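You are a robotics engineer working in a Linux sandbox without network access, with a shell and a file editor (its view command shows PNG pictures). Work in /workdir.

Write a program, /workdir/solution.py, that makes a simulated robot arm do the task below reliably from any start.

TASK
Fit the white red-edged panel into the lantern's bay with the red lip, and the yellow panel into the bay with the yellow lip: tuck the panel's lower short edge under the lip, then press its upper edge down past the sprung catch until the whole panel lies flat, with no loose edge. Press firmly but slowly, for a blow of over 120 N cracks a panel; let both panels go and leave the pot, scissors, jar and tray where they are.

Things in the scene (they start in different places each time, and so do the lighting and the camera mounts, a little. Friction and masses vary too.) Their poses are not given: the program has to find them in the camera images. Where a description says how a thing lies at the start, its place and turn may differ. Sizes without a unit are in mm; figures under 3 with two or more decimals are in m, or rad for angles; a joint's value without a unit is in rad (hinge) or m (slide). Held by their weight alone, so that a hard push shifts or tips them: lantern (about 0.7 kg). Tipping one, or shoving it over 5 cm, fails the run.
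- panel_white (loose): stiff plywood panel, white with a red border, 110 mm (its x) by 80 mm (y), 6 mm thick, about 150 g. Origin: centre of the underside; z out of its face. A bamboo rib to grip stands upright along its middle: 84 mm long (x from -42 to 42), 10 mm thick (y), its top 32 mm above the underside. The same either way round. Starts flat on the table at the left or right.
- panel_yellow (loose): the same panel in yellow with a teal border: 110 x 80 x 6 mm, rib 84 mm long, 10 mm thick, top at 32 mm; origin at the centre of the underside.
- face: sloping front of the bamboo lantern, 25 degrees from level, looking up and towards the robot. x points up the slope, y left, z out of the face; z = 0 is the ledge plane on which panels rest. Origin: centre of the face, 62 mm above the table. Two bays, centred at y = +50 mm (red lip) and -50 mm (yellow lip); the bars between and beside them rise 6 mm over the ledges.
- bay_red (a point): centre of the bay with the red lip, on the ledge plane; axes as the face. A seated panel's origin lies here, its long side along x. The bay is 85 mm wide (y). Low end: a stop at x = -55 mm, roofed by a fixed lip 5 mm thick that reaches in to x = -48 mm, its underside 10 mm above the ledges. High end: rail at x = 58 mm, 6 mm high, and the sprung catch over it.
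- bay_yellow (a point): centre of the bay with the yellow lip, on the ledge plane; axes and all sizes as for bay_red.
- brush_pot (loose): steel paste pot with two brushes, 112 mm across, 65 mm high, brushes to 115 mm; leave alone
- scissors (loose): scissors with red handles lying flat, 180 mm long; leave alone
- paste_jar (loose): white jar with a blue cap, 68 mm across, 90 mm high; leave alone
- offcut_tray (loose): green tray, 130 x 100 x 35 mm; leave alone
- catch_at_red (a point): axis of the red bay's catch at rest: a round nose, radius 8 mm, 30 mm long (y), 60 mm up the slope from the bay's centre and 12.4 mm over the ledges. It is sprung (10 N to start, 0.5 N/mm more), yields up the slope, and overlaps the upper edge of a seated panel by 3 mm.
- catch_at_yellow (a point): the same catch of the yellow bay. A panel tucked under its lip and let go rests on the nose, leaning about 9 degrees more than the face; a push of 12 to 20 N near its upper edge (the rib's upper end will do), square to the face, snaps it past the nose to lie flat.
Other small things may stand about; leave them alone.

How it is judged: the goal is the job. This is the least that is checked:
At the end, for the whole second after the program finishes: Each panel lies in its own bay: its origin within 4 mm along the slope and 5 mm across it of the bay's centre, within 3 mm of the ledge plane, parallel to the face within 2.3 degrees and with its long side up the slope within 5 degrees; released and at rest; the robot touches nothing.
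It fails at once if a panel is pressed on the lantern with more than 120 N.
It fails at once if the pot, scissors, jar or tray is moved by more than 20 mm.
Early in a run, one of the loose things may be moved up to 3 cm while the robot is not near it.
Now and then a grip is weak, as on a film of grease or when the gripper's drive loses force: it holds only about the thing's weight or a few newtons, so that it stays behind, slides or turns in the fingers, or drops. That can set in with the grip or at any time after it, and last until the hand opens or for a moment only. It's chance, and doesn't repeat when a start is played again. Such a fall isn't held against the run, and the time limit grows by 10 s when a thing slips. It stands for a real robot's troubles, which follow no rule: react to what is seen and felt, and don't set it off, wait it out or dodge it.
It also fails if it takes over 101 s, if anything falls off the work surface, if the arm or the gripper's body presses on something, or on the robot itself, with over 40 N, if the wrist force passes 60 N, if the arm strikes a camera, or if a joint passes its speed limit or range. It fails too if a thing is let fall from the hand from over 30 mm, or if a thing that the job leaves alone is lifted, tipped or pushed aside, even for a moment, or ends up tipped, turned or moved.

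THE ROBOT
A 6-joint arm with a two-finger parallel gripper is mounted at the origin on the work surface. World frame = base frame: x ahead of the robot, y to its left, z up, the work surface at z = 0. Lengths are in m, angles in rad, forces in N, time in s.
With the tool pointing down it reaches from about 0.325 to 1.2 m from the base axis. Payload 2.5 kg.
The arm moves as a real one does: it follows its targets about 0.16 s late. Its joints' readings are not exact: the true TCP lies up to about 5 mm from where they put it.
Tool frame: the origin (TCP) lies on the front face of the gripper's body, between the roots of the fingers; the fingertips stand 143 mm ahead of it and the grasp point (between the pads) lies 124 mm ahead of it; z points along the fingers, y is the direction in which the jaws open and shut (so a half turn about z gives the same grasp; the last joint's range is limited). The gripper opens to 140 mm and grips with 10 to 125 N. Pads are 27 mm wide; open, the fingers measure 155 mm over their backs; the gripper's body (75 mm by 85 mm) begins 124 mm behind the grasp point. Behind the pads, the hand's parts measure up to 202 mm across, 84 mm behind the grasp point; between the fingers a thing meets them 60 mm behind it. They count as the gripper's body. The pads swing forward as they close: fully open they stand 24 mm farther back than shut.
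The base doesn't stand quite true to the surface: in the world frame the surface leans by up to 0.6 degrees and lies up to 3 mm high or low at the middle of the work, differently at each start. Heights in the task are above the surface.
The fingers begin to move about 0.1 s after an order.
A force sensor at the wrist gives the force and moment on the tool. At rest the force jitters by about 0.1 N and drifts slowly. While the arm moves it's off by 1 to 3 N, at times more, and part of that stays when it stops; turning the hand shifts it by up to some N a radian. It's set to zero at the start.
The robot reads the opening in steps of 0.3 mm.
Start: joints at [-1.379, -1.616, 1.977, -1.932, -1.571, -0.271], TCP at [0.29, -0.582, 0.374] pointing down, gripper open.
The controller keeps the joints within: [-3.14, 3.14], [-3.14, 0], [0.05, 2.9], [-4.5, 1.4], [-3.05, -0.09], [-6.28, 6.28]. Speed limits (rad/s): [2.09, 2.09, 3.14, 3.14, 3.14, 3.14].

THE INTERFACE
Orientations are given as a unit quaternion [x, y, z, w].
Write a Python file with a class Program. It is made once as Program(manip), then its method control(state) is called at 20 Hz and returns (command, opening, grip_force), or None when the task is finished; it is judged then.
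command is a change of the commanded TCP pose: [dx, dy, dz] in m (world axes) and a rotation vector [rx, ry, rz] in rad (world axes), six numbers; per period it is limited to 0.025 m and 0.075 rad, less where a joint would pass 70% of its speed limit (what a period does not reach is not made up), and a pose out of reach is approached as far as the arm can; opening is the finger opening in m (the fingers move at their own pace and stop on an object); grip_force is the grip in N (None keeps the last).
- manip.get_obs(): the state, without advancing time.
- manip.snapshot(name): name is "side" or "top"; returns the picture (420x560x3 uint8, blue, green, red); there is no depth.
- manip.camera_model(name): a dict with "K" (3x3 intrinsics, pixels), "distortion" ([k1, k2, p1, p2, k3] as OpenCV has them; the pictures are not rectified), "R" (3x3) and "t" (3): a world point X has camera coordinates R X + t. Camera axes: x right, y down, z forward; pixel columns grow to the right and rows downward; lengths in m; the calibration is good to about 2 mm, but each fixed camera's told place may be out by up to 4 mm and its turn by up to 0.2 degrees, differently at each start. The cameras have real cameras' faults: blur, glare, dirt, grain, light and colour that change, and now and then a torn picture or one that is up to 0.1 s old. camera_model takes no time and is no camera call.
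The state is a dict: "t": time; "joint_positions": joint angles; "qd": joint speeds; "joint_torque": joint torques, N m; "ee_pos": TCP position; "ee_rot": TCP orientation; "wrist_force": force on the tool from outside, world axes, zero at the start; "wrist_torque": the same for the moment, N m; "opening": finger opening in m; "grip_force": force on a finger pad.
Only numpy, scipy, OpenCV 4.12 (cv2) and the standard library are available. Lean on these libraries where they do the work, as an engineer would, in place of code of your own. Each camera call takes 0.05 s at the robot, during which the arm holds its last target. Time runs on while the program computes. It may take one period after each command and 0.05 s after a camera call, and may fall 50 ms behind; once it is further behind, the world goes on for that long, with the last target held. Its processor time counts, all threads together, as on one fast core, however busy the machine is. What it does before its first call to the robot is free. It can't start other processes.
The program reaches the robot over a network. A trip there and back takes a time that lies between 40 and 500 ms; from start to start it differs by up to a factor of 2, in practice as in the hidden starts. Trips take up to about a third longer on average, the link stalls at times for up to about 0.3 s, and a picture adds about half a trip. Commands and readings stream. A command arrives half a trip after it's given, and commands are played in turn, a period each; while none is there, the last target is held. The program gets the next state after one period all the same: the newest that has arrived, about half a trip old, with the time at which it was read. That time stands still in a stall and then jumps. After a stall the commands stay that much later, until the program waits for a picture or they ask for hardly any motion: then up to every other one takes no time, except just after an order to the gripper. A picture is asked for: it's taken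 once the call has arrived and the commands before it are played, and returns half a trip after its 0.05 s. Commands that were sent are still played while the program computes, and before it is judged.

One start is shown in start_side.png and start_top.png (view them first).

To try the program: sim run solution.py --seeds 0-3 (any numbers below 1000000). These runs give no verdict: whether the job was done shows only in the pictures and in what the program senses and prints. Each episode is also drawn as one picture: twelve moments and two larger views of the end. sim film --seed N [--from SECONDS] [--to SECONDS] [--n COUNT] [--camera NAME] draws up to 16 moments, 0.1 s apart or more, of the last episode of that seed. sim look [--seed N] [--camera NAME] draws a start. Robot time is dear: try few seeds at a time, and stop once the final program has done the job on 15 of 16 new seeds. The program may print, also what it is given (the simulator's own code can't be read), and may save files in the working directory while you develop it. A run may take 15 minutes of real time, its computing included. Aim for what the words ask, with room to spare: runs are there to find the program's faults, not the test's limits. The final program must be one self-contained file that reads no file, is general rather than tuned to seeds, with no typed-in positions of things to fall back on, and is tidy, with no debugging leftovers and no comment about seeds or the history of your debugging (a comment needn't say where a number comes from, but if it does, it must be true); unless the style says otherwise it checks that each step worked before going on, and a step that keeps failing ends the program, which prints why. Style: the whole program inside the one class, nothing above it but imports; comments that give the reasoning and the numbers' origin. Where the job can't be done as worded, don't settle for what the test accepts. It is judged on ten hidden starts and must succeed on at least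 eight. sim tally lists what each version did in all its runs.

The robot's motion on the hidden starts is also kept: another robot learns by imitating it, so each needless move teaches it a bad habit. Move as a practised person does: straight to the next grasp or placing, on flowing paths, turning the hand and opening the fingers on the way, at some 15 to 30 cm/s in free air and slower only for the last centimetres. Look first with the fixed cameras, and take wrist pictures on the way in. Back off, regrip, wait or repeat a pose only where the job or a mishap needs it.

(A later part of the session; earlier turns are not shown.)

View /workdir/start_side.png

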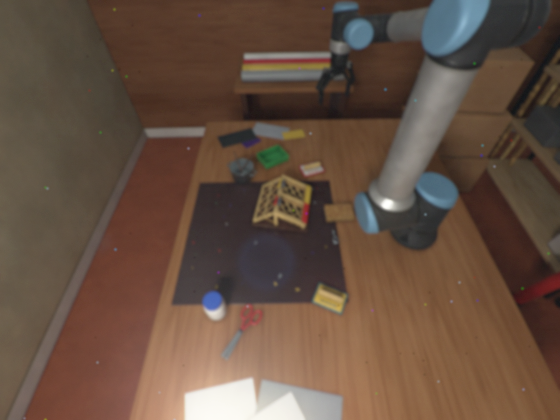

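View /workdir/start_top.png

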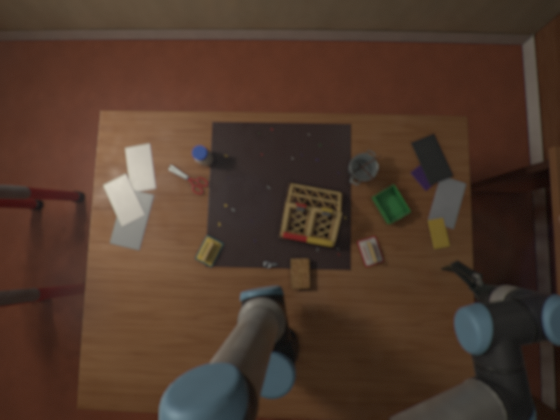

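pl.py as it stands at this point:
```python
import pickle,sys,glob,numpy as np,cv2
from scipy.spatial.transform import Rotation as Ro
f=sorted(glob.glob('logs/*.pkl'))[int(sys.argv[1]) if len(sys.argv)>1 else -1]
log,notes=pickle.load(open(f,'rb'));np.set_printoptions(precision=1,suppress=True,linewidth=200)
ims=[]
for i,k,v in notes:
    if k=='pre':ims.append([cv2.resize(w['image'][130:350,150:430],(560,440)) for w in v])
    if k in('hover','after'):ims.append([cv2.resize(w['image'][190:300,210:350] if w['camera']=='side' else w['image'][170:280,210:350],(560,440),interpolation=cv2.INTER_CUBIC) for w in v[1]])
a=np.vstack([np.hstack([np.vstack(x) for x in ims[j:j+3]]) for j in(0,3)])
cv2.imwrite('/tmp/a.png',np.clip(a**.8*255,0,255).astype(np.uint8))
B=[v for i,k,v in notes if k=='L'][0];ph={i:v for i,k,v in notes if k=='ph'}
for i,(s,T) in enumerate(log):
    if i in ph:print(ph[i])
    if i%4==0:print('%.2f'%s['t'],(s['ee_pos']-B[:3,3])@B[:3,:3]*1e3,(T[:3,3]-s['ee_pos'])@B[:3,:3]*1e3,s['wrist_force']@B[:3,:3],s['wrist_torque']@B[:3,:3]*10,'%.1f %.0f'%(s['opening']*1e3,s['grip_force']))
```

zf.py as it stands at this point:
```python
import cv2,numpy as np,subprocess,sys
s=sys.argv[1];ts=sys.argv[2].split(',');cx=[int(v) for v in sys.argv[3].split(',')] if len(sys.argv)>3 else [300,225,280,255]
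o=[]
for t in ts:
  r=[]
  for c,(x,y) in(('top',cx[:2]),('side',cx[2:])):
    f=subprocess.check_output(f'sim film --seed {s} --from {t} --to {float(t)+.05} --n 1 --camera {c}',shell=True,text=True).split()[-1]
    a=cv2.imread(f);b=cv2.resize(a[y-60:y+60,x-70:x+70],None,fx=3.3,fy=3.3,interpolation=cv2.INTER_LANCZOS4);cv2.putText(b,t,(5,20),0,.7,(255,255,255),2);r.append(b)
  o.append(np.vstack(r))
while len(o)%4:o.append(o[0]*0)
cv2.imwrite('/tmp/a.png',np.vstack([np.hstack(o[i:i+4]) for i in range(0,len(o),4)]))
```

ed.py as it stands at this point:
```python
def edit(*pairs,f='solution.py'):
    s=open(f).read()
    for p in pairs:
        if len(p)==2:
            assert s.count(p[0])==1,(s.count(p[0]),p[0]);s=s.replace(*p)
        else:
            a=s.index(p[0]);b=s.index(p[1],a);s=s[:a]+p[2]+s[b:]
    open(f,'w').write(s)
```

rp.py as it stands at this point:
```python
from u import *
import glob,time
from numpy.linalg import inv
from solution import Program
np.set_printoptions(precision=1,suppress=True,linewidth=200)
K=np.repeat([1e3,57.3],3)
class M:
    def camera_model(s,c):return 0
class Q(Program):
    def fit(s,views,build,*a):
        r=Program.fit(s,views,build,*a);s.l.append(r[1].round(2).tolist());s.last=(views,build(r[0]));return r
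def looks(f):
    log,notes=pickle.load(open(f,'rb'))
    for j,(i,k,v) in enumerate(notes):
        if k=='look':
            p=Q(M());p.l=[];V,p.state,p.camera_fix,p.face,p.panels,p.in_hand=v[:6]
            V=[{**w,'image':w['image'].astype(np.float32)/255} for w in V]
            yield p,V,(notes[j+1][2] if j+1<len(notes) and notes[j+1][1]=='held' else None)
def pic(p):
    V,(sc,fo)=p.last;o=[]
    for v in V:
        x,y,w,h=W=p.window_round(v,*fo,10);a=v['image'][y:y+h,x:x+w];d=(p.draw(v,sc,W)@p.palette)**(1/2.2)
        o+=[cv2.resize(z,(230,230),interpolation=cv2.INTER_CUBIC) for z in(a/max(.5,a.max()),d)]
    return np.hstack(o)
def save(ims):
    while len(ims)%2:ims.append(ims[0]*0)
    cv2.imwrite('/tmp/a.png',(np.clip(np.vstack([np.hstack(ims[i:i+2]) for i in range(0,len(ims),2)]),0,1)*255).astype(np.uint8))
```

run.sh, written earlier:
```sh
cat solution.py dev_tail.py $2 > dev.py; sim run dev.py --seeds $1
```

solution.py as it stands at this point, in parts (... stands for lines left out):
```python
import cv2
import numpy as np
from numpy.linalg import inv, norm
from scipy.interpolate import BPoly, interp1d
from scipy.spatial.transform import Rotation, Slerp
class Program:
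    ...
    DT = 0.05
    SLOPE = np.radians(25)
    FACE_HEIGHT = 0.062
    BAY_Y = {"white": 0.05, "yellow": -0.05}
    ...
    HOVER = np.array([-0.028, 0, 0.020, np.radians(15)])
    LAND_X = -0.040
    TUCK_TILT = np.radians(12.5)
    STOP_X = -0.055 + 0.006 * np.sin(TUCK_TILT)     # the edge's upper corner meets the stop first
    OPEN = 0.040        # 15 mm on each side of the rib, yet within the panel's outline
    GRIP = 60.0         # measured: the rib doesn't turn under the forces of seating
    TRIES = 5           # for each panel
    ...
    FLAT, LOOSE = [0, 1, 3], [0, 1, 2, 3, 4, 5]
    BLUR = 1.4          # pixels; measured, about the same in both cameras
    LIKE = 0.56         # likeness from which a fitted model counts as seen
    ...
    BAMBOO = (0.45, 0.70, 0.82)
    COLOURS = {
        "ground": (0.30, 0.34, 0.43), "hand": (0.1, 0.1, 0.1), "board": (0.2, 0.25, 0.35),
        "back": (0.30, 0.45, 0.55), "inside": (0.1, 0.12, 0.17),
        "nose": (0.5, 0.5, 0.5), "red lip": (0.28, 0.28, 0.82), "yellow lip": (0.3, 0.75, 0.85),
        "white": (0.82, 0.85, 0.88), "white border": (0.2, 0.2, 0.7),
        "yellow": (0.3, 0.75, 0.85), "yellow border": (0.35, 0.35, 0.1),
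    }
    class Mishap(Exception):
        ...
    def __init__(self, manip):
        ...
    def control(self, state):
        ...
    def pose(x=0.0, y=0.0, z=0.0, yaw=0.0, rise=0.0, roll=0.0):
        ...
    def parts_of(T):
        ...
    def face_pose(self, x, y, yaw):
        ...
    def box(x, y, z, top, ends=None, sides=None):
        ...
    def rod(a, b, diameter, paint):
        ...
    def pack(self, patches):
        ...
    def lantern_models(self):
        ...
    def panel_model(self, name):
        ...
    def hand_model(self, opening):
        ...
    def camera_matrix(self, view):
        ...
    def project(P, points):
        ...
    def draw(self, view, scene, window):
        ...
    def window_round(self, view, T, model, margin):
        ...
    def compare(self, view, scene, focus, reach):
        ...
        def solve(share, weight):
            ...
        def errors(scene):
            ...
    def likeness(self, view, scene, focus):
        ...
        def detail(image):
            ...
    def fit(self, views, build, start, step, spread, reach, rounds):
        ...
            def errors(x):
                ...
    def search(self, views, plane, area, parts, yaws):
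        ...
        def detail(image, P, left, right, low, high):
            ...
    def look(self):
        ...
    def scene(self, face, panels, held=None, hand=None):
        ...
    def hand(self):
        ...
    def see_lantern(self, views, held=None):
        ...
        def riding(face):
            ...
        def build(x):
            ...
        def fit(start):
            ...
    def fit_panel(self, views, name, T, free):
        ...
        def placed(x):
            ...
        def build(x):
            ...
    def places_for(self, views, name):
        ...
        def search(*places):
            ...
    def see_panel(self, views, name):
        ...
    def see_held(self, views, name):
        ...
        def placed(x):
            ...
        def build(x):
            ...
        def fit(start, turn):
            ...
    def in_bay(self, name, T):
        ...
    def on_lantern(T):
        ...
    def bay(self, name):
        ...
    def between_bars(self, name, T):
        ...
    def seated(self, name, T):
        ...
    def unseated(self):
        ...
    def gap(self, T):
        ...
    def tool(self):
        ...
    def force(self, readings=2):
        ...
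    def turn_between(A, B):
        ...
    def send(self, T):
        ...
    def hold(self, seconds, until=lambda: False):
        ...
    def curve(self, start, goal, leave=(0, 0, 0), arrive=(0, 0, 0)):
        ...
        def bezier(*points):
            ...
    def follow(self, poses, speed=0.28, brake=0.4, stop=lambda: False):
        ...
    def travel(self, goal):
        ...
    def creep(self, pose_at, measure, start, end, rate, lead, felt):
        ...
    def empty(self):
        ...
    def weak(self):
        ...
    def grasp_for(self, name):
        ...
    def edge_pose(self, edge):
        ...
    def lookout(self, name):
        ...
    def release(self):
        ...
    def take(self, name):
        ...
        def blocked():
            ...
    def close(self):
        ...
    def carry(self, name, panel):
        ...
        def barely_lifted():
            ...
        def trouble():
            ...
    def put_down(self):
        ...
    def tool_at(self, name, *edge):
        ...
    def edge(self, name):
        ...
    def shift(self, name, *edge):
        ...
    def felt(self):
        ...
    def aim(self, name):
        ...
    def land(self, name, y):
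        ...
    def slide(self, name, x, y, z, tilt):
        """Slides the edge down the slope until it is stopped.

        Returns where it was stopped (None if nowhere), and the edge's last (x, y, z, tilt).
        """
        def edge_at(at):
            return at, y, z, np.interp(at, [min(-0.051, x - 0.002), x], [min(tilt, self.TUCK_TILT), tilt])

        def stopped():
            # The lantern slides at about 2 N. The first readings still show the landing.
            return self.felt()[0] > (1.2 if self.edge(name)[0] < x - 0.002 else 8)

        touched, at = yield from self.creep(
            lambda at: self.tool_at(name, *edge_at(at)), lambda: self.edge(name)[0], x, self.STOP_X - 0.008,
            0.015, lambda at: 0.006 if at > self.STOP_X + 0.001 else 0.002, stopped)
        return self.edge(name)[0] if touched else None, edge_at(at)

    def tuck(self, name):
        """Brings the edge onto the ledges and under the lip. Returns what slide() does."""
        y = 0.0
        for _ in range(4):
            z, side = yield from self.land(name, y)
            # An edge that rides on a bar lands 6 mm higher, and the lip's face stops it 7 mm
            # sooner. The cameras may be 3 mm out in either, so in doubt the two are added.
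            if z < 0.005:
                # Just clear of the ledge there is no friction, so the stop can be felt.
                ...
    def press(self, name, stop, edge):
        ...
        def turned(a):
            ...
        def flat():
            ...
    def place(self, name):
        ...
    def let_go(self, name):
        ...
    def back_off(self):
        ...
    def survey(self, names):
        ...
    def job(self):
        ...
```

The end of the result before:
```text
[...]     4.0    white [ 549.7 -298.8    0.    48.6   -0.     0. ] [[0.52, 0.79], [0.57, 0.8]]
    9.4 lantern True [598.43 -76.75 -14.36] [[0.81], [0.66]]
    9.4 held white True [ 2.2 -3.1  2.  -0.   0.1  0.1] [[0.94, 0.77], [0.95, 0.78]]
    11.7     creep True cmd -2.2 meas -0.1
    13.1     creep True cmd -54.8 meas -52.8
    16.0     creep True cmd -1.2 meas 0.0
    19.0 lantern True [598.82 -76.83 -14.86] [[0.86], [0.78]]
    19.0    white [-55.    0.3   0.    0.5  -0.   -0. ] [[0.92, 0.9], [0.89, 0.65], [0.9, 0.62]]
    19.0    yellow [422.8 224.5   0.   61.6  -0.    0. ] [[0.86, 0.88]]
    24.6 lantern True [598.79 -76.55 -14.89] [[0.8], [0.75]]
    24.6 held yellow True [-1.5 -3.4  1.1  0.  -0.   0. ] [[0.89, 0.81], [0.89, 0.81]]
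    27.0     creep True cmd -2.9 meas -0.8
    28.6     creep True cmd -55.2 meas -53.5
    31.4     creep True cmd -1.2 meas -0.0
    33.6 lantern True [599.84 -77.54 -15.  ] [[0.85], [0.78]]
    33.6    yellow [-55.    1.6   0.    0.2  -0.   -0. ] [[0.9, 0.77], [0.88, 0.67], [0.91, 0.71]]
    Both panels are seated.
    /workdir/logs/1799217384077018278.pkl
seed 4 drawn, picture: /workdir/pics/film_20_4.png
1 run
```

```bash
cd /workdir; cat > pl.py <<'E'
import pickle,sys,glob,numpy as np
f=sys.argv[1] if sys.argv[1].endswith('pkl') else sorted(glob.glob('logs/*.pkl'))[int(sys.argv[1])]
a,b,n=float(sys.argv[2]),float(sys.argv[3]),int(sys.argv[4])
log,notes=pickle.load(open(f,'rb'));np.set_printoptions(precision=1,suppress=True,linewidth=200)
B=[v for i,k,v in notes if k=='L'][0];ph={i:v if k=='ph' else k for i,k,v in notes}
if len(sys.argv)>5:B=np.eye(4)
for i,(s,T,o) in enumerate(log):
    if not a<s['t']<b:continue
    if i in ph:print(ph[i])
    if i%n==0:print('%.2f'%s['t'],(s['ee_pos']-B[:3,3])@B[:3,:3]*1e3,(T[:3,3]-s['ee_pos'])@B[:3,:3]*1e3,s['wrist_force']@B[:3,:3],'%.1f %.0f'%(s['opening']*1e3,s['grip_force']))
E
python3 pl.py -1 3.5 19 3; python3 zf.py 4 7,8,11.7,13.2,16.5,23,31.5,35 320,235,275,240
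```

View /tmp/a.png

```text
4.40 [ 106.7 -249.2  178.7] [-4.6  3.6 -6.9] [-1.   4.9  0.8] 40.0 0
4.56 [ 106.7 -249.2  178.7] [-15.2  11.3 -23.2] [-1.1  4.9  0.5] 40.0 0
4.69 [ 105.6 -248.3  176.8] [-24.3  17.1 -37.8] [-0.3  4.5  0.9] 40.0 0
4.84 [  99.2 -243.5  167.1] [-26.7  17.1 -42.8] [0.1 5.  1.7] 40.0 0
5.01 [  88.4 -235.9  150.2] [-23.   12.6 -38.7] [-1.6  5.1  0.5] 40.0 0
5.15 [  79.3 -230.2  135.5] [-19.5   8.3 -34.7] [-1.4  6.   0.6] 40.0 0
5.30 [  71.  -225.8  121.3] [-15.3   4.4 -29. ] [-1.2  5.3  0.4] 40.0 0
5.44 [  64.6 -223.3  109.7] [-11.6   2.  -23.2] [-1.8  4.7  0.5] 40.0 0
5.61 [  58.9 -221.9   98.8] [ -7.4   0.5 -15.4] [-0.8  5.   0.4] 40.0 0
close
5.75 [  55.3 -221.5   91.5] [-4.   0.1 -8.4] [-0.8  4.9  0.4] 40.0 0
5.88 [  53.2 -221.3   87. ] [-1.8  0.  -3.9] [-1.2  4.4  0.3] 40.0 0
6.05 [  51.6 -221.3   83.7] [-0.3 -0.  -0.6] [-1.   5.   0.1] 37.6 0
6.20 [  51.8 -221.5   83.4] [-0.4  0.1 -0.3] [2.8 5.6 8.9] 7.0 62
closed
6.36 [  51.8 -221.4   83.3] [0.2 0.1 1.1] [0.7 5.5 7.9] 7.0 61
6.51 [  51.8 -221.5   83.3] [ 5.9  0.2 13.3] [0.9 5.5 7.9] 7.0 61
6.64 [  51.8 -221.5   83.3] [16.9  1.2 38. ] [0.7 5.2 5. ] 7.0 61
6.80 [  52.9 -221.2   86.8] [28.5  8.8 70.9] [-2.6  5.3 -1.7] 7.0 60
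6.96 [  59.9 -221.   102. ] [24.  32.7 89.1] [-1.2  4.6 -1.6] 7.0 60
7.10 [  70.7 -219.   127.1] [ 4.4 62.8 81.8] [-2.1  3.7 -1.9] 7.0 60
7.25 [  81.5 -208.   162.1] [-20.1  86.2  55.1] [-0.9  3.6 -0.9] 7.0 60
7.40 [  82.  -183.3  191.9] [-36.7  98.1  28.1] [-0.8  4.5  0.2] 7.0 60
7.55 [  73.1 -151.6  208.8] [-44.9 104.8   9.7] [-0.5  5.5  0.1] 7.0 60
7.71 [  58.7 -115.   216.9] [-46.6 105.4  -3.4] [ 0.5  6.2 -0.5] 7.0 60
7.84 [ 44.6 -82.2 218.7] [-44.7 102.1 -11.7] [-1.1  6.2 -1.4] 7.0 60
7.99 [ 27.9 -44.2 216.6] [-36.2  84.4 -16.4] [-2.   8.6 -1.9] 7.0 60
8.16 [ 10.7  -4.8 210.9] [-22.7  54.4 -18.7] [-0.   6.3 -2.5] 7.0 60
8.30 [ -0.5  21.4 205.2] [-11.5  28.2 -15. ] [-0.5  9.1 -1.8] 7.0 60
8.46 [ -8.6  41.1 198.2] [-3.4  8.6 -7.9] [-1.4  8.6 -1.7] 7.0 60
8.59 [-11.6  47.9 192.3] [-0.4  1.8 -2.1] [-0.8  7.6 -3.4] 7.0 60
held
9.74 [-12.2  49.7 190.1] [-0.9  0.2 -1. ] [-0.1  7.2 -2.3] 7.0 60
9.89 [-12.2  49.7 190.1] [-5.9  1.3 -6.4] [-0.2  7.3 -2.3] 7.0 60
10.03 [-12.3  49.7 190. ] [-10.9   2.4 -11.7] [ 0.   7.2 -1.8] 7.0 60
10.19 [-14.7  50.2 187.4] [-10.8   2.4 -11.6] [-0.1  7.9 -2. ] 7.0 60
creep
10.32 [-18.7  51.1 183.1] [-6.8  1.5 -7.3] [-0.3  7.4 -3. ] 7.0 60
10.46 [-22.8  52.  178.7] [-2.7  0.6 -5.1] [-0.5  7.6 -2.6] 7.0 60
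10.62 [-25.3  52.5 176.1] [-0.2  0.1 -5.5] [-0.2  7.5 -2.6] 7.0 60
10.78 [-25.6  52.6 175.5] [ 0.1  0.  -5.7] [-0.1  7.3 -2.2] 7.0 60
10.92 [-25.6  52.6 173.4] [ 0.1  0.  -3.7] [-0.2  8.  -2.5] 7.0 60
11.07 [-25.6  52.6 170.7] [ 0.1  0.  -2.2] [ 0.   7.8 -2.4] 7.0 60
11.22 [-25.7  52.6 169.8] [ 0.2  0.  -2.2] [-0.2  7.6 -2.3] 7.0 60
11.38 [-25.6  52.7 169.5] [ 0.1  0.  -2.2] [-0.5  7.9 -1.9] 7.0 60
11.53 [-25.6  52.7 168.4] [ 0.1  0.  -2.2] [-0.3  7.7 -2.8] 7.0 60
creep
11.68 [-25.6  52.7 167.7] [-0.2 -0.   1.2] [-0.3  7.4  1.2] 7.0 61
11.84 [-25.4  52.7 167.2] [-1.1 -0.   1.6] [0.  7.6 6.6] 7.0 61
11.99 [-25.   52.7 166.6] [-2.3 -0.   1.9] [ 1.   8.3 10.1] 7.0 62
12.13 [-26.   52.6 168.1] [-1.9 -0.   0.3] [-0.1  7.6 -2.2] 7.0 60
12.26 [-26.6  52.7 168.5] [-2.  -0.1 -0.3] [-0.1  8.4 -2.4] 7.0 60
12.43 [-27.4  52.6 168.5] [-2.2 -0.  -0.4] [-0.3  7.8 -2.5] 7.0 60
12.59 [-28.2  52.6 168.3] [-2.9 -0.  -0.2] [-0.1  7.9 -2.4] 7.0 60
12.71 [-28.7  52.6 168.2] [-2.3 -0.  -0.1] [-0.1  7.6 -2.5] 7.0 60
12.88 [-30.1  52.6 168. ] [-1.9  0.   0. ] [ 0.   7.8 -2.5] 7.0 60
13.04 [-31.   52.6 168. ] [-2. -0.  0.] [ 1.2  7.7 -2.4] 7.0 60
creep
13.19 [-31.1  52.6 168.1] [ 0.3 -0.   0.5] [ 1.9  7.8 -2.5] 7.0 60
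13.34 [-32.   52.5 168.2] [ 4.5  0.1 -0.3] [ 2.3  7.6 -1.5] 7.0 60
13.47 [-32.5  52.6 168.3] [ 6.6  0.1 -0.7] [ 2.2  7.4 -2.3] 7.0 60
13.62 [-30.5  52.6 168.3] [ 6.9  0.1 -1.3] [ 1.3  7.8 -2.6] 7.0 60
13.78 [-27.2  52.6 167.8] [ 6.8  0.1 -1.6] [ 0.8  7.6 -2.4] 7.0 60
13.93 [-25.4  52.6 167.4] [ 6.9  0.1 -1.7] [ 1.1  7.8 -1.9] 7.0 60
14.08 [-23.   52.7 166.8] [ 6.7  0.1 -1.7] [-0.4  8.3  2.5] 7.0 61
14.23 [-20.   52.7 166.5] [ 6.3  0.1 -2.1] [0.1 8.1 6.8] 7.0 61
14.39 [-17.6  52.7 166.1] [ 5.9  0.1 -2.4] [0.9 8.2 7. ] 7.0 61
14.54 [-15.   52.8 165.3] [ 5.8  0.1 -2.5] [3.4 8.3 2.3] 7.0 61
14.68 [-12.9  52.7 164.6] [ 5.9  0.1 -2.5] [ 4.2  7.8 -0.8] 7.0 61
14.84 [-10.8  52.8 163.8] [ 6.   0.1 -2.5] [4.2 7.4 0.2] 7.0 61
14.99 [ -8.4  52.8 163. ] [ 6.   0.1 -2.7] [3.1 7.4 1.7] 7.0 61
15.14 [ -6.1  52.8 162.2] [ 3.6  0.1 -1.9] [3.6 7.5 1. ] 7.0 61
15.28 [ -4.   52.8 161.5] [ 2.7  0.1 -1.5] [ 4.6  6.8 -0.3] 7.0 61
15.43 [ -2.6  52.9 160.6] [ 3.2  0.1 -1.4] [ 1.1  7.4 -3.5] 7.0 60
15.58 [ -2.6  52.9 160.1] [ 3.8  0.  -1.3] [-0.1  7.2 -0.7] 7.0 61
15.72 [ -1.2  53.  159.7] [ 3.6  0.  -1.4] [-0.1  7.6  2.8] 7.0 61
15.89 [  0.7  53.  159.3] [ 3.2  0.  -1.5] [0.3 7.7 5.3] 7.0 61
release
15.98 [  1.4  53.  159.1] [0. 0. 0.] [0.2 7.9 7.3] 7.0 61
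16.18 [  3.4  53.  158.7] [-2.1  0.   0.4] [ 0.8  8.2 11. ] 7.0 62
16.34 [  4.1  52.9 158.8] [-2.7  0.1  0.4] [4.2 7.1 0.3] 9.4 17
16.48 [  1.7  53.  158.9] [-0.3 -0.   4.7] [ 0.8  7.7 -0.5] 39.7 0
16.63 [  1.4  53.  159.1] [-0.6  0.5 22.5] [ 1.2  7.8 -0.9] 40.0 0
16.79 [  1.3  53.  159.6] [-6.7  6.7 52. ] [ 0.9  7.7 -1.3] 40.0 0
16.93 [  1.2  53.  166.4] [-22.2  23.6  73.1] [ 1.7  7.9 -1.5] 40.0 0
17.09 [ -0.2  54.5 186.7] [-36.3  40.6  69.9] [ 1.7  7.3 -2.2] 40.0 0
17.23 [ -6.9  61.9 212.4] [-44.9  53.3  56.9] [ 1.5  6.4 -0.4] 40.0 0
17.38 [-20.8  77.5 238. ] [-46.5  59.2  41.2] [1.1 6.8 0.7] 40.0 0
17.52 [-35.4  94.9 254.9] [-47.7  64.7  32.2] [-0.9  7.2  0.4] 40.0 0
17.66 [-50.  113.7 267.4] [-49.1  69.2  25.3] [ 0.7  5.9 -0.8] 40.0 0
17.83 [-68.1 138.7 279.2] [-44.3  63.4  16.3] [-1.   4.4  1.1] 40.0 0
17.98 [-83.1 160.3 286.6] [-39.8  55.7   9. ] [-1.   5.5 -0.3] 40.0 0
18.14 [-100.2  185.1  292.6] [-29.8  37.4  -2. ] [-1.3  5.2  0.9] 40.0 0
look
```

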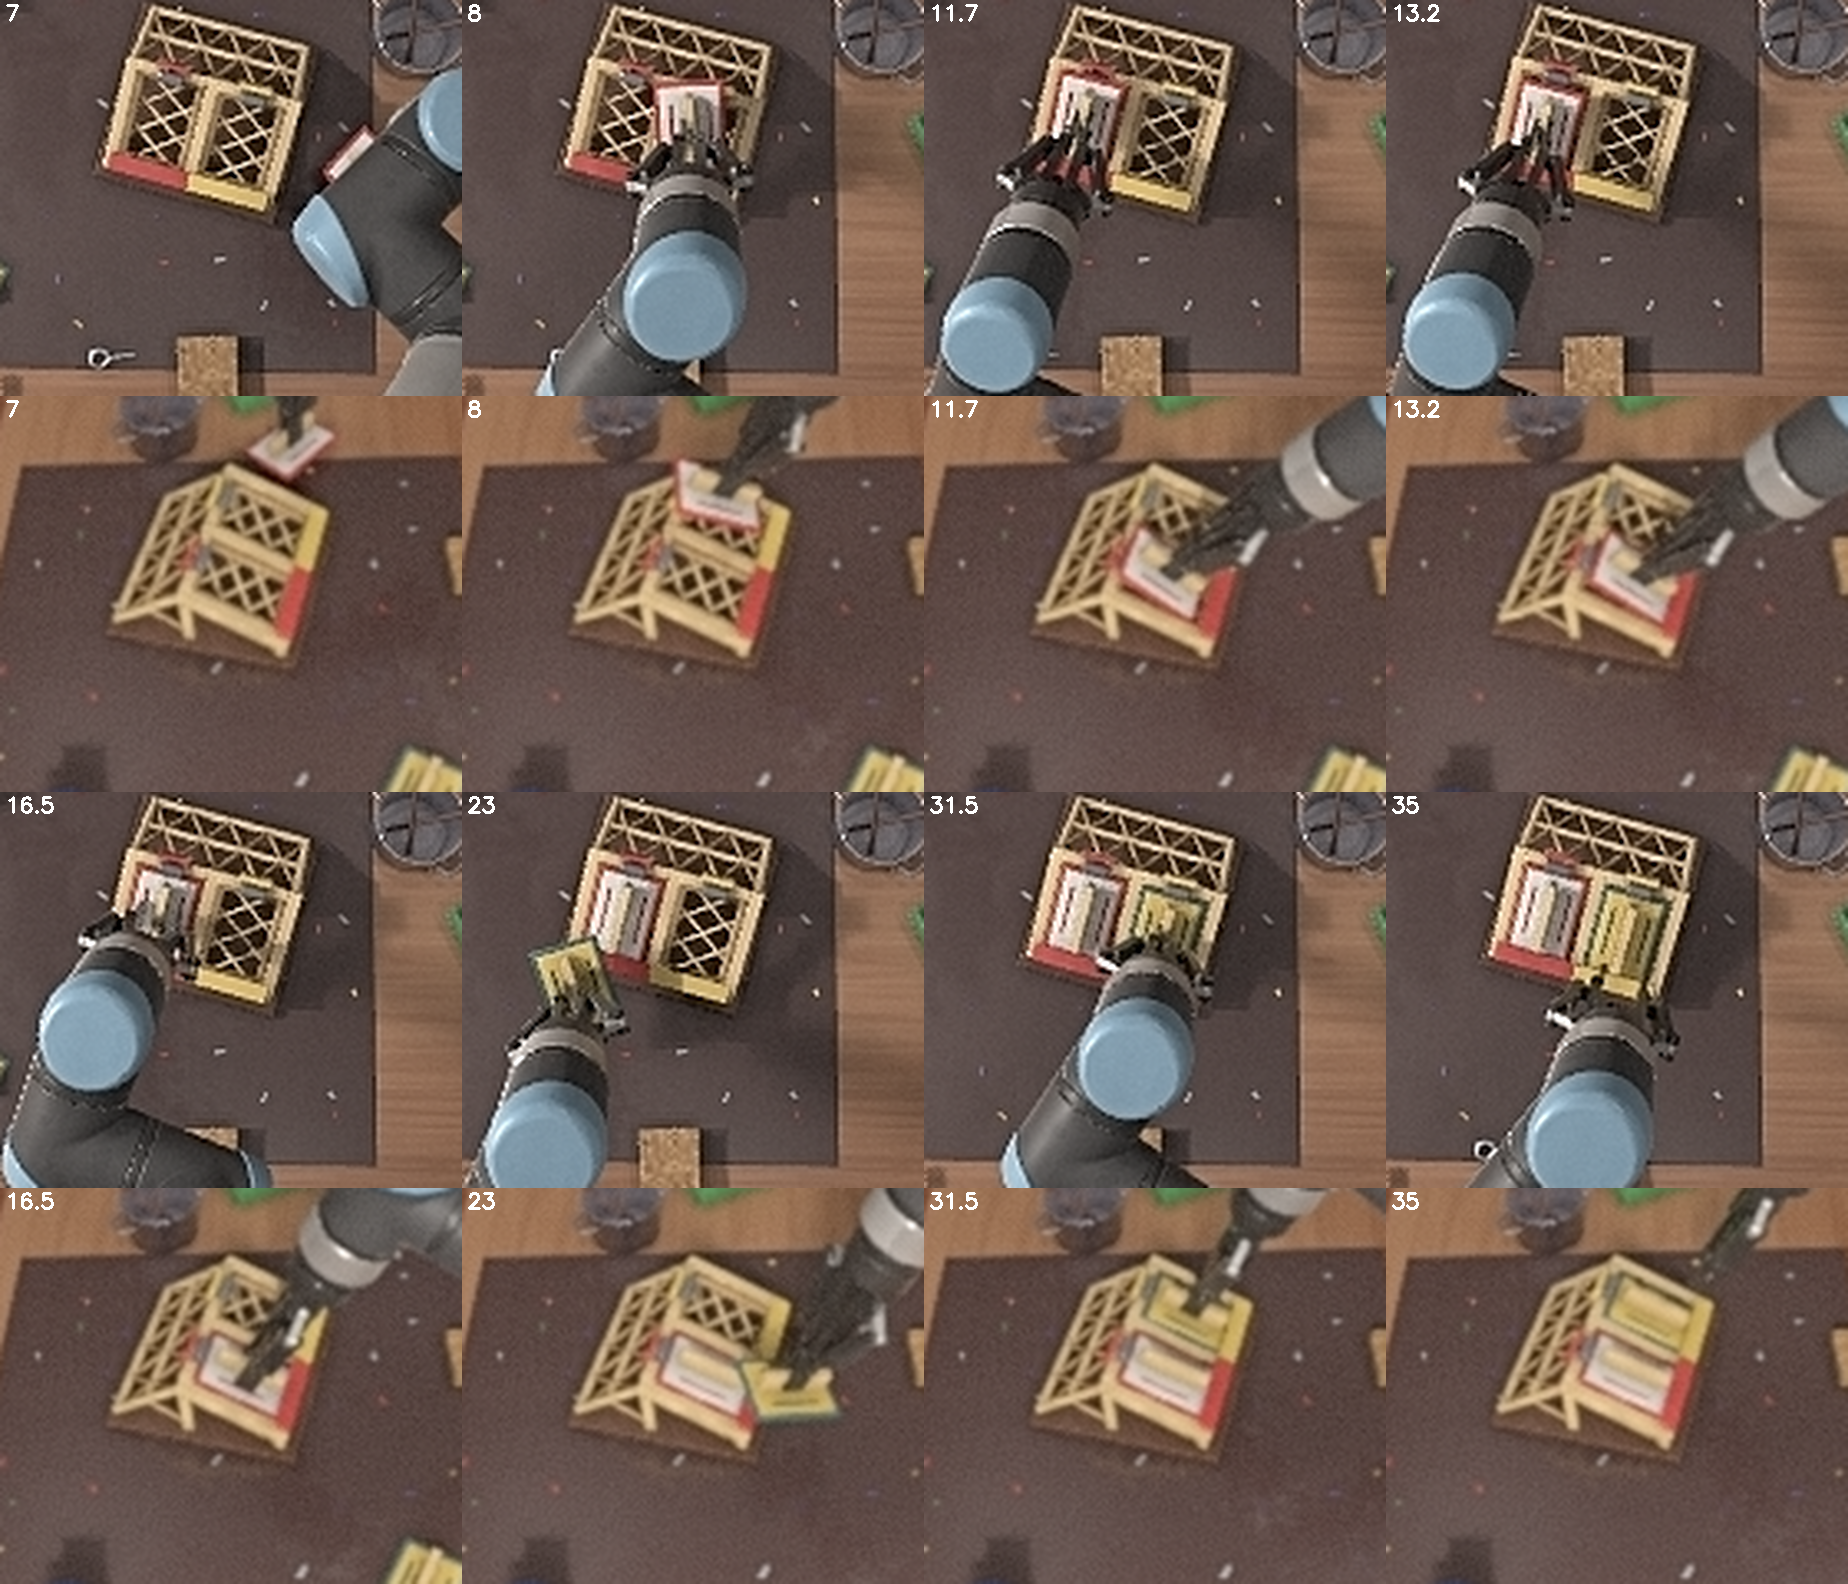

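```bash
cd /workdir; cat > e8.py <<'E'
from ed import edit
edit(("        def stopped():","        touched, at =",'''        free = []

        def stopped():
            # The lantern slides at about 2 N, hardly more than the sensor's offset may have
            # changed, so the first free millimetres give a new zero.
            at, force = self.edge(name)[0], self.felt()
            if at > x - 0.0025 and at > self.STOP_X + 0.006:
                if at < x - 0.0003 and force[2] < 2.5:
                    free.append(force[0])
                return force[0] > 8
            return force[0] - np.median(free or [0.0]) > 1.2

'''))
E
python3 e8.py; sh run.sh 5-8 | grep -v 'lantern True'
```

```text
seed 5: ran (34.9 s, 3.57 s of it while the program computed)
  peaks (forces smoothed over 0.04 s; joint_speed as a share of its limit): {'wrist_N': 14.31, 'joint_speed': 0.37}
  printed:
    0.4    white [373.5 364.9   0.   60.5  -0.    0. ] [[0.92, 0.68]]
    0.4    yellow [ 385.2 -331.3    0.   161.3   -0.     0. ] [[0.85, 0.68]]
    3.4    yellow [ 385.6 -331.5    0.   161.6   -0.     0. ] [[0.68, 0.69]]
    8.7 held yellow True [ 0.5 -3.7 -7.2 -0.1  0.1 -0.2] [[0.88, 0.87], [0.88, 0.87]]
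    12.5     creep True cmd -5.3 meas -3.4
    14.3     creep True cmd -57.8 meas -56.0
    16.8     creep True cmd -1.2 meas 0.0
    19.4    yellow [-55.    1.5   0.   -0.9  -0.    0. ] [[0.82, 0.81], [0.85, 0.55], [0.86, 0.57]]
    19.4    white [373.2 364.7   0.   60.8  -0.    0. ] [[0.85, 0.6]]
    24.5 held white True [ 0.3 -3.1 -1.8  0.   0.  -0.1] [[0.93, 0.8], [0.93, 0.81]]
    26.9     creep True cmd -3.7 meas -1.8
    28.7     creep True cmd -57.7 meas -55.8
    31.4     creep True cmd -2.3 meas -1.2
    33.2    white [-55.   -0.2   0.    0.1  -0.    0. ] [[0.91, 0.44], [0.84, 0.34], [0.78, 0.04]]
    Both panels are seated.
    /workdir/logs/1799217555067940416.pkl
seed 6: ran (34.57 s, 3.02 s of it while the program computed)
  peaks (forces smoothed over 0.04 s; joint_speed as a share of its limit): {'wrist_N': 13.7, 'joint_speed': 0.56}
  printed:
    0.5    white [467.6 421.7   0.   95.9  -0.    0. ] [[0.78, 0.86]]
    0.5    yellow [ 548.3 -409.     0.   115.    -0.     0. ] [[0.77, 0.69]]
    3.7    yellow [ 547.4 -408.5    0.   114.4   -0.     0. ] [[0.77, 0.69]]
    9.0 held yellow True [-4.7 -3.4  0.4 -0.   0.1  0. ] [[0.61, 0.91], [0.83, 0.9], [0.82, 0.9]]
    11.4     creep True cmd -2.3 meas -0.3
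    12.9     creep True cmd -54.7 meas -52.9
    15.5     creep True cmd -1.0 meas 0.2
    18.6    yellow [-55.   1.   0.   0.  -0.   0.] [[0.86, 0.83], [0.79, 0.63], [0.81, 0.64]]
    18.6    white [449.6 411.9   0.   96.3  -0.    0. ] [[0.15, 0.09], [0.37, 0.87], [0.88]]
    25.4 held white True [-3.6 -0.9  5.   0.   0.   0. ] [[0.67, 0.82], [0.68, 0.82]]
    26.9     creep True cmd 0.6 meas 2.5
    28.1     creep True cmd -53.6 meas -52.0
    30.7     creep True cmd -1.1 meas -0.0
    32.6    white [-55.   -3.9  -0.    0.9  -0.    0. ] [[0.9, 0.87], [0.82, 0.28], [0.82, 0.18]]
    Both panels are seated.
    /workdir/logs/1799217555334476530.pkl
seed 7: ran (35.61 s, 2.96 s of it while the program computed)
  peaks (forces smoothed over 0.04 s; joint_speed as a share of its limit): {'wrist_N': 15.39, 'joint_speed': 0.36}
  printed:
    0.5    white [ 372.3 -332.9    0.    15.8   -0.     0. ] [[0.86, 0.83]]
    0.5    yellow [483.6 238.9   0.   68.6  -0.    0. ] [[0.87, 0.75]]
    4.0    white [ 373.6 -330.3    0.    16.    -0.     0. ] [[0.56, 0.88]]
    9.8 held white True [-1.8 -4.3 -6.8  0.   0.   0. ] [[0.9, 0.8], [0.89, 0.8]]
    11.8     creep True cmd -2.6 meas -0.4
    13.6     creep True cmd -57.0 meas -55.1
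    16.6     creep True cmd -2.0 meas -0.9
    19.5    white [-55.    0.2  -0.    0.3  -0.   -0. ] [[0.86, 0.79], [0.83, 0.52], [0.81, 0.52]]
    19.5    yellow [506.6 247.    0.   69.   -0.    0. ] [[0.02, -0.09], [0.84, 0.85]]
    24.9 held yellow True [-1.3 -4.2 -1.4 -0.  -0.   0.1] [[0.85, 0.78], [0.84, 0.79]]
    27.9     creep True cmd -4.8 meas -2.9
    29.4     creep True cmd -55.6 meas -53.9
    31.8     creep True cmd -0.0 meas 1.1
    33.9    yellow [-55.    1.2   0.   -1.1  -0.    0. ] [[0.89, 0.79], [0.87, 0.69], [0.89, 0.64]]
    Both panels are seated.
    /workdir/logs/1799217555200675775.pkl
seed 8: ran (33.42 s, 2.86 s of it while the program computed)
  peaks (forces smoothed over 0.04 s; joint_speed as a share of its limit): {'wrist_N': 14.81, 'joint_speed': 0.54}
  printed:
    0.5    white [440.2 343.7   0.  128.1  -0.    0. ] [[0.92, 0.88]]
    0.5    yellow [ 375.6 -358.5    0.   139.2   -0.     0. ] [[0.85, 0.75]]
    3.8    yellow [ 375.2 -358.1    0.   139.    -0.     0. ] [[0.87, 0.68]]
    9.0 held yellow True [-1.  -5.2  1.4 -0.1  0.  -0.1] [[0.9, 0.9], [0.9, 0.9]]
    11.2     creep True cmd -2.4 meas -1.0
    12.7     creep True cmd -54.7 meas -52.8
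    15.3     creep True cmd -1.3 meas -0.1
    18.1    yellow [-55.    0.5  -0.    0.4  -0.    0. ] [[0.9, 0.85], [0.87, 0.47], [0.9, 0.53]]
    18.1    white [456.3 347.6   0.  128.6  -0.    0. ] [[0.0, 0.04], [0.88, 0.91]]
    23.4 held white True [-6.4 -5.7 -0.1 -0.  -0.1  0.1] [[0.92, 0.82], [0.92, 0.82]]
    25.6     creep True cmd -3.1 meas -1.2
    27.1     creep True cmd -55.2 meas -53.2
    29.7     creep True cmd -1.3 meas -0.2
    31.7    white [-55.    0.5   0.    0.3  -0.    0. ] [[0.92, 0.87], [0.82, 0.49], [0.8, 0.33]]
    Both panels are seated.
    /workdir/logs/1799217555125164639.pkl
seed 5 drawn, picture: /workdir/pics/film_24_5.png
seed 6 drawn, picture: /workdir/pics/film_24_6.png
seed 7 drawn, picture: /workdir/pics/film_24_7.png
seed 8 drawn, picture: /workdir/pics/film_24_8.png
4 run
```

```bash
cd /workdir; cat > t7.py <<'E'
from rp import *
import sys
ims=[]
for f in sys.argv[1:]:
    for p,V,h in looks(f):
        if h:
            G=p.in_hand;r=p.see_held(V,h);print('held',h,r,p.parts_of(G@inv(p.in_hand))*K,p.l);ims.append(pic(p))
save(ims)
E
python3 t7.py logs/1799217555334476530.pkl logs/1799217555200675775.pkl; python3 pl.py logs/1799217555334476530.pkl 25 32 4
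```

View /tmp/a.png

```text
held yellow True [-4.7 -3.4  0.4 -0.   0.1  0. ] [[0.72], [0.77], [0.61, 0.91], [0.83, 0.9], [0.82, 0.9]]
held white True [-3.6 -0.9  5.   0.   0.   0. ] [[0.7], [0.74], [0.67, 0.82], [0.68, 0.82]]
held white True [-1.8 -4.3 -6.8  0.   0.   0. ] [[0.77], [0.69], [0.9, 0.8], [0.89, 0.8]]
held yellow True [-1.3 -4.2 -1.4 -0.  -0.   0.1] [[0.72], [0.71], [0.85, 0.78], [0.84, 0.79]]
25.57 [-10.4  49.5 189.3] [ 0.1 -0.   0.1] [-3.8 -1.  -1.2] 7.0 61
25.77 [-10.4  49.5 189.3] [-3.6  0.8 -8.1] [-3.9 -0.9 -1. ] 7.0 61
25.98 [-11.2  49.7 187.6] [ -6.2   1.4 -13.7] [-3.4 -1.2 -0.6] 7.0 61
creep
26.18 [-14.6  50.5 180. ] [-2.9  0.7 -6.5] [-3.9 -1.2 -1.7] 7.0 61
26.38 [-17.2  51.  174.5] [-0.3  0.1 -4.9] [-4.1 -0.7 -1.5] 7.0 61
26.57 [-17.6  51.1 173.1] [ 0.1  0.  -5.6] [-3.7 -0.8 -1.2] 7.0 61
26.78 [-17.6  51.1 169.6] [ 0.1 -0.  -2.2] [-3.9 -0.6 -0.8] 7.0 61
creep
26.97 [-17.4  51.1 167.9] [-0.7  0.   1.8] [-3.9 -1.8  6.8] 7.0 61
27.18 [-17.1  51.1 167.4] [-1.9  0.   2. ] [-3.1 -0.8  9.9] 7.0 62
27.38 [-18.3  51.1 169.2] [-1.8 -0.  -0.1] [-4.2 -1.2 -1.3] 7.0 61
27.57 [-19.2  51.1 169.3] [-1.9 -0.  -0.5] [-4.2 -0.7 -1.3] 7.0 61
27.77 [-20.3  51.1 169. ] [-2.7 -0.  -0.3] [-3.9 -1.1 -1.1] 7.0 61
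27.98 [-21.6  51.1 168.7] [-1.6 -0.  -0. ] [-3.6 -1.5 -1.3] 7.0 61
creep
28.18 [-22.6  51.1 168.8] [ 2.   0.  -0.1] [-0.9 -1.  -0.4] 7.0 61
28.38 [-23.   51.1 168.9] [ 6.2  0.  -1.2] [-1.  -1.4 -0.6] 7.0 61
28.57 [-19.9  51.1 168.5] [ 6.6  0.1 -1.8] [-1.8 -1.  -1.6] 7.0 61
28.78 [-16.4  51.1 167.7] [ 6.5  0.1 -2. ] [-1.6 -0.8 -1.4] 7.0 61
28.98 [-12.9  51.2 166.8] [ 6.5  0.  -2.2] [-4.8 -0.4  5.8] 7.0 61
29.17 [ -9.2  51.2 166.1] [ 5.8  0.  -2.6] [-3.6 -0.2  8.6] 7.0 62
29.38 [ -5.4  51.2 164.9] [ 5.6  0.  -2.7] [-0.1  0.3  0.9] 7.0 61
29.57 [ -2.8  51.2 163.7] [ 5.9  0.1 -2.7] [-0.5 -0.8  0.4] 7.0 61
29.78 [  0.9  51.2 162.3] [ 5.   0.1 -2.5] [-0.9 -1.2  1.8] 7.0 61
29.98 [  4.1  51.2 161. ] [ 2.7  0.  -1.6] [-0.2 -0.8  0.4] 7.0 61
30.18 [  5.9  51.2 160. ] [ 3.   0.  -1.6] [-2.1 -0.9 -0.8] 7.0 61
30.38 [  6.8  51.3 159.1] [ 3.7  0.  -1.4] [-5.4 -1.8  1.7] 7.0 61
30.57 [  8.8  51.3 158.5] [ 3.4 -0.  -1.5] [-5.8 -0.7  6.3] 7.0 61
release
30.78 [ 11.3  51.3 157.9] [-1.3 -0.   0.3] [-4.3 -0.4 11.7] 7.0 62
30.98 [ 12.5  51.3 157.9] [-2.5  0.1  0.3] [-0.1 -0.7  1.2] 9.4 17
31.18 [ 10.1  51.3 158.1] [-0.4 -0.1 15.1] [-4.2 -1.1  0.9] 40.0 0
31.38 [  9.9  51.3 158.3] [-8.2 -1.  50.6] [-4.1 -0.7  0.8] 40.0 0
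31.57 [  9.7  51.3 167.7] [-21.4  -2.5  66.3] [-4.7 -1.7 -0.8] 40.0 0
31.77 [  5.1  50.6 197.3] [-22.4  -2.5  44.6] [-4.3 -1.5  0.4] 40.0 0
31.98 [ -7.2  49.2 226.5] [-10.1  -1.1  15.4] [-4.6 -1.   1.1] 40.0 0
```

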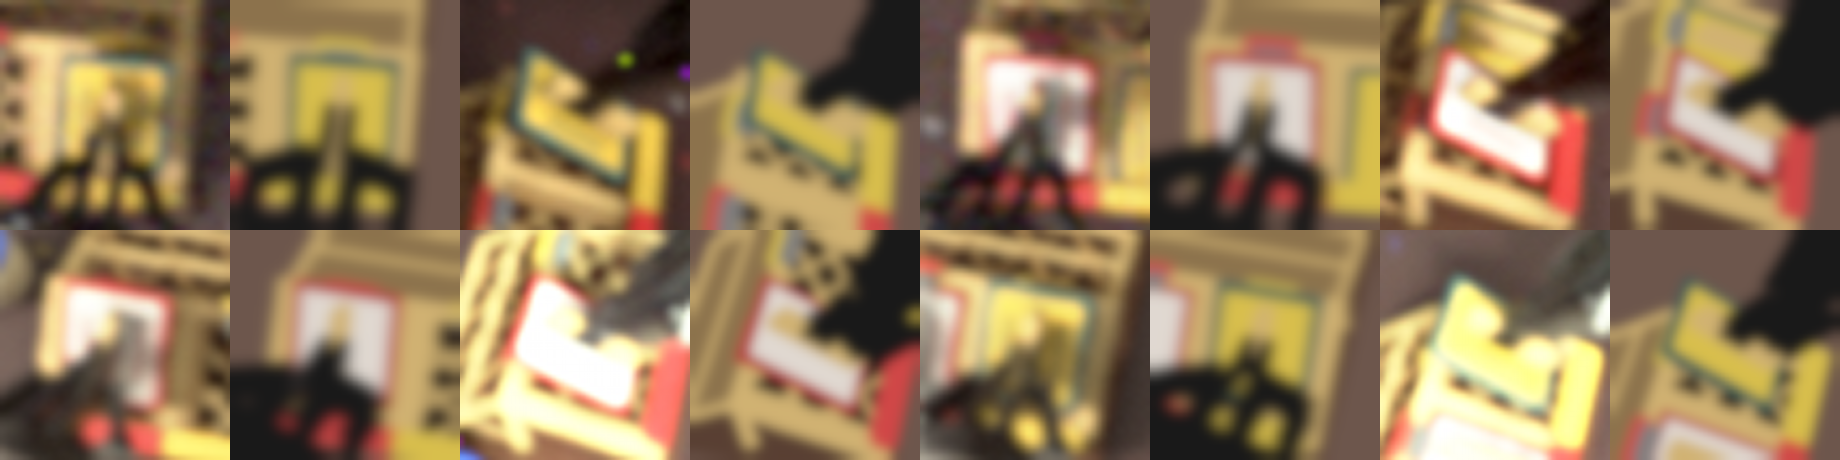

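```bash
cd /workdir; cat > t8.py <<'E'
from rp import *
import sys
from multiprocessing import Pool
class R(Q):
    def fit(s,views,build,*a):
        s.call=(views,build,a);return Q.fit(s,views,build,*a)
def run(f):
    o=''
    for p,V,h in looks(f):
        if h:
            p.__class__=R;G=p.in_hand
            if not p.see_held(V,h):continue
            x=p.parts_of(G@inv(p.in_hand));v,b,a=p.call;x0=np.r_[x[:3],0,0,0];o+=f'{f[-9:-4]} {h:6} {(x*K)[:3]} {p.l[-1]} '
            for dy,dz in((-3,0),(3,0),(-3,-3),(3,3)):
                y,l=Program.fit(p,v,b,x0+np.array([0,dy,dz,0,0,0])*1e-3,*a[1:]);o+=f'{(y*K)[1:3]}{l.mean():.2f} '
            ys=np.arange(-4,4.1,.5);L=[p.likeness(v[0],*b(x0+(0,d*1e-3,0,0,0,0))) for d in ys];o+=f' like-peak {ys[np.argmax(L)]}\n'
    return o
with Pool(4) as pl:print(''.join(pl.map(run,sorted(glob.glob('logs/*.pkl'))[int(sys.argv[1]):])))
E
export OMP_NUM_THREADS=1 OPENBLAS_NUM_THREADS=1; python3 t8.py 0
```

```text
03475 white  [ 0.4 -3.7  0.8] [0.94, 0.87] [-3.6  0.8]0.91 [-3.3  1. ]0.91 [-4.8 -0.8]0.91 [-3.4  1.2]0.91  like-peak 0.0
03475 yellow [ 0.2 -2.3  3.9] [0.89, 0.85] [-3.4  1.2]0.88 [-2.2  3.6]0.87 [-3.5  0.9]0.88 [-1.1  5.1]0.85  like-peak -1.5
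58967 white  [ 1.3 -4.6 -5.4] [0.93, 0.94] [-4.8 -5.5]0.93 [-3.7 -4. ]0.92 [-5.1 -5.9]0.93 [-2.9 -3.4]0.91  like-peak 0.0
58967 yellow [-3.6 -3.4 -2. ] [0.91, 0.95] [-3.5 -2. ]0.93 [-3.1 -1.5]0.93 [-4.2 -3.2]0.92 [-0.2  1.1]0.86  like-peak -1.0
03482 yellow [ 1.1 -3.9 -7.7] [0.88, 0.74] [-3.9 -8. ]0.81 [-3.5 -7.5]0.81 [ -4.  -10.1]0.78 [-3.5 -6.4]0.82  like-peak 0.0
03482 yellow [-3.4 -3.5 -2.5] [0.84, 0.88] [-3.5 -2.6]0.86 [-3.4 -2.3]0.86 [-3.6 -3. ]0.86 [-3.3 -2.4]0.86  like-peak 0.0
03482 white  [-1.5 -2.7 -3.1] [0.93, 0.7] [-2.7 -1.4]0.81 [-2.6 -3. ]0.81 [-2.9 -2.9]0.81 [-1.8 -0.4]0.80  like-peak -0.5
18278 white  [ 2.2 -3.1  2. ] [0.95, 0.78] [-3.5  1.6]0.86 [-2.5  2.9]0.86 [-3.6  1.3]0.86 [-2.3  3.2]0.86  like-peak 0.0
18278 yellow [-1.5 -3.4  1.1] [0.89, 0.81] [-3.9  0.6]0.85 [-3.1  2.1]0.86 [-4.1 -0.4]0.85 [-2.6  3.2]0.85  like-peak -0.5
40416 yellow [ 0.5 -3.7 -7.2] [0.88, 0.87] [-4.  -7.8]0.88 [-3.6 -7.2]0.87 [-4.1 -8.4]0.87 [-3.7 -6.8]0.88  like-peak -1.0
40416 white  [ 0.3 -3.1 -1.8] [0.93, 0.81] [-3.4 -1.9]0.87 [-2.9 -1.7]0.87 [-3.4 -2.3]0.87 [-1.7  0.7]0.85  like-peak -1.0
64639 yellow [-1.  -5.2  1.4] [0.9, 0.9] [-5.7  1. ]0.91 [-5.2  1.8]0.90 [-6.6 -0.2]0.91 [-3.5  3.5]0.86  like-peak -1.5
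64639 white  [-6.4 -5.7 -0.1] [0.92, 0.82] [-6.6 -1.5]0.87 [-5.2  0.2]0.86 [-6.6 -1.6]0.87 [-4.4  1.8]0.84  like-peak -1.0
75775 white  [-1.8 -4.3 -6.8] [0.89, 0.8] [-4.6 -7.4]0.85 [-3.9 -6.4]0.84 [-4.8 -8. ]0.85 [-3.9 -6.1]0.84  like-peak -1.0
75775 yellow [-1.3 -4.2 -1.4] [0.84, 0.79] [-4.8 -1.4]0.83 [-4.  -0.2]0.83 [-5.3 -3.1]0.82 [-3.4  0.9]0.82  like-peak -0.5
76530 yellow [-4.7 -3.4  0.4] [0.82, 0.9] [-4.2 -0.7]0.87 [-2.3  1.3]0.85 [-4.5 -1.3]0.88 [-1.5  1.9]0.83  like-peak -2.0
76530 white  [-3.6 -0.9  5. ] [0.68, 0.82] [-2.4  3.1]0.80 [-0.9  5.1]0.75 [-3.   2.1]0.82 [0.8 7. ]0.68  like-peak -4.0
```

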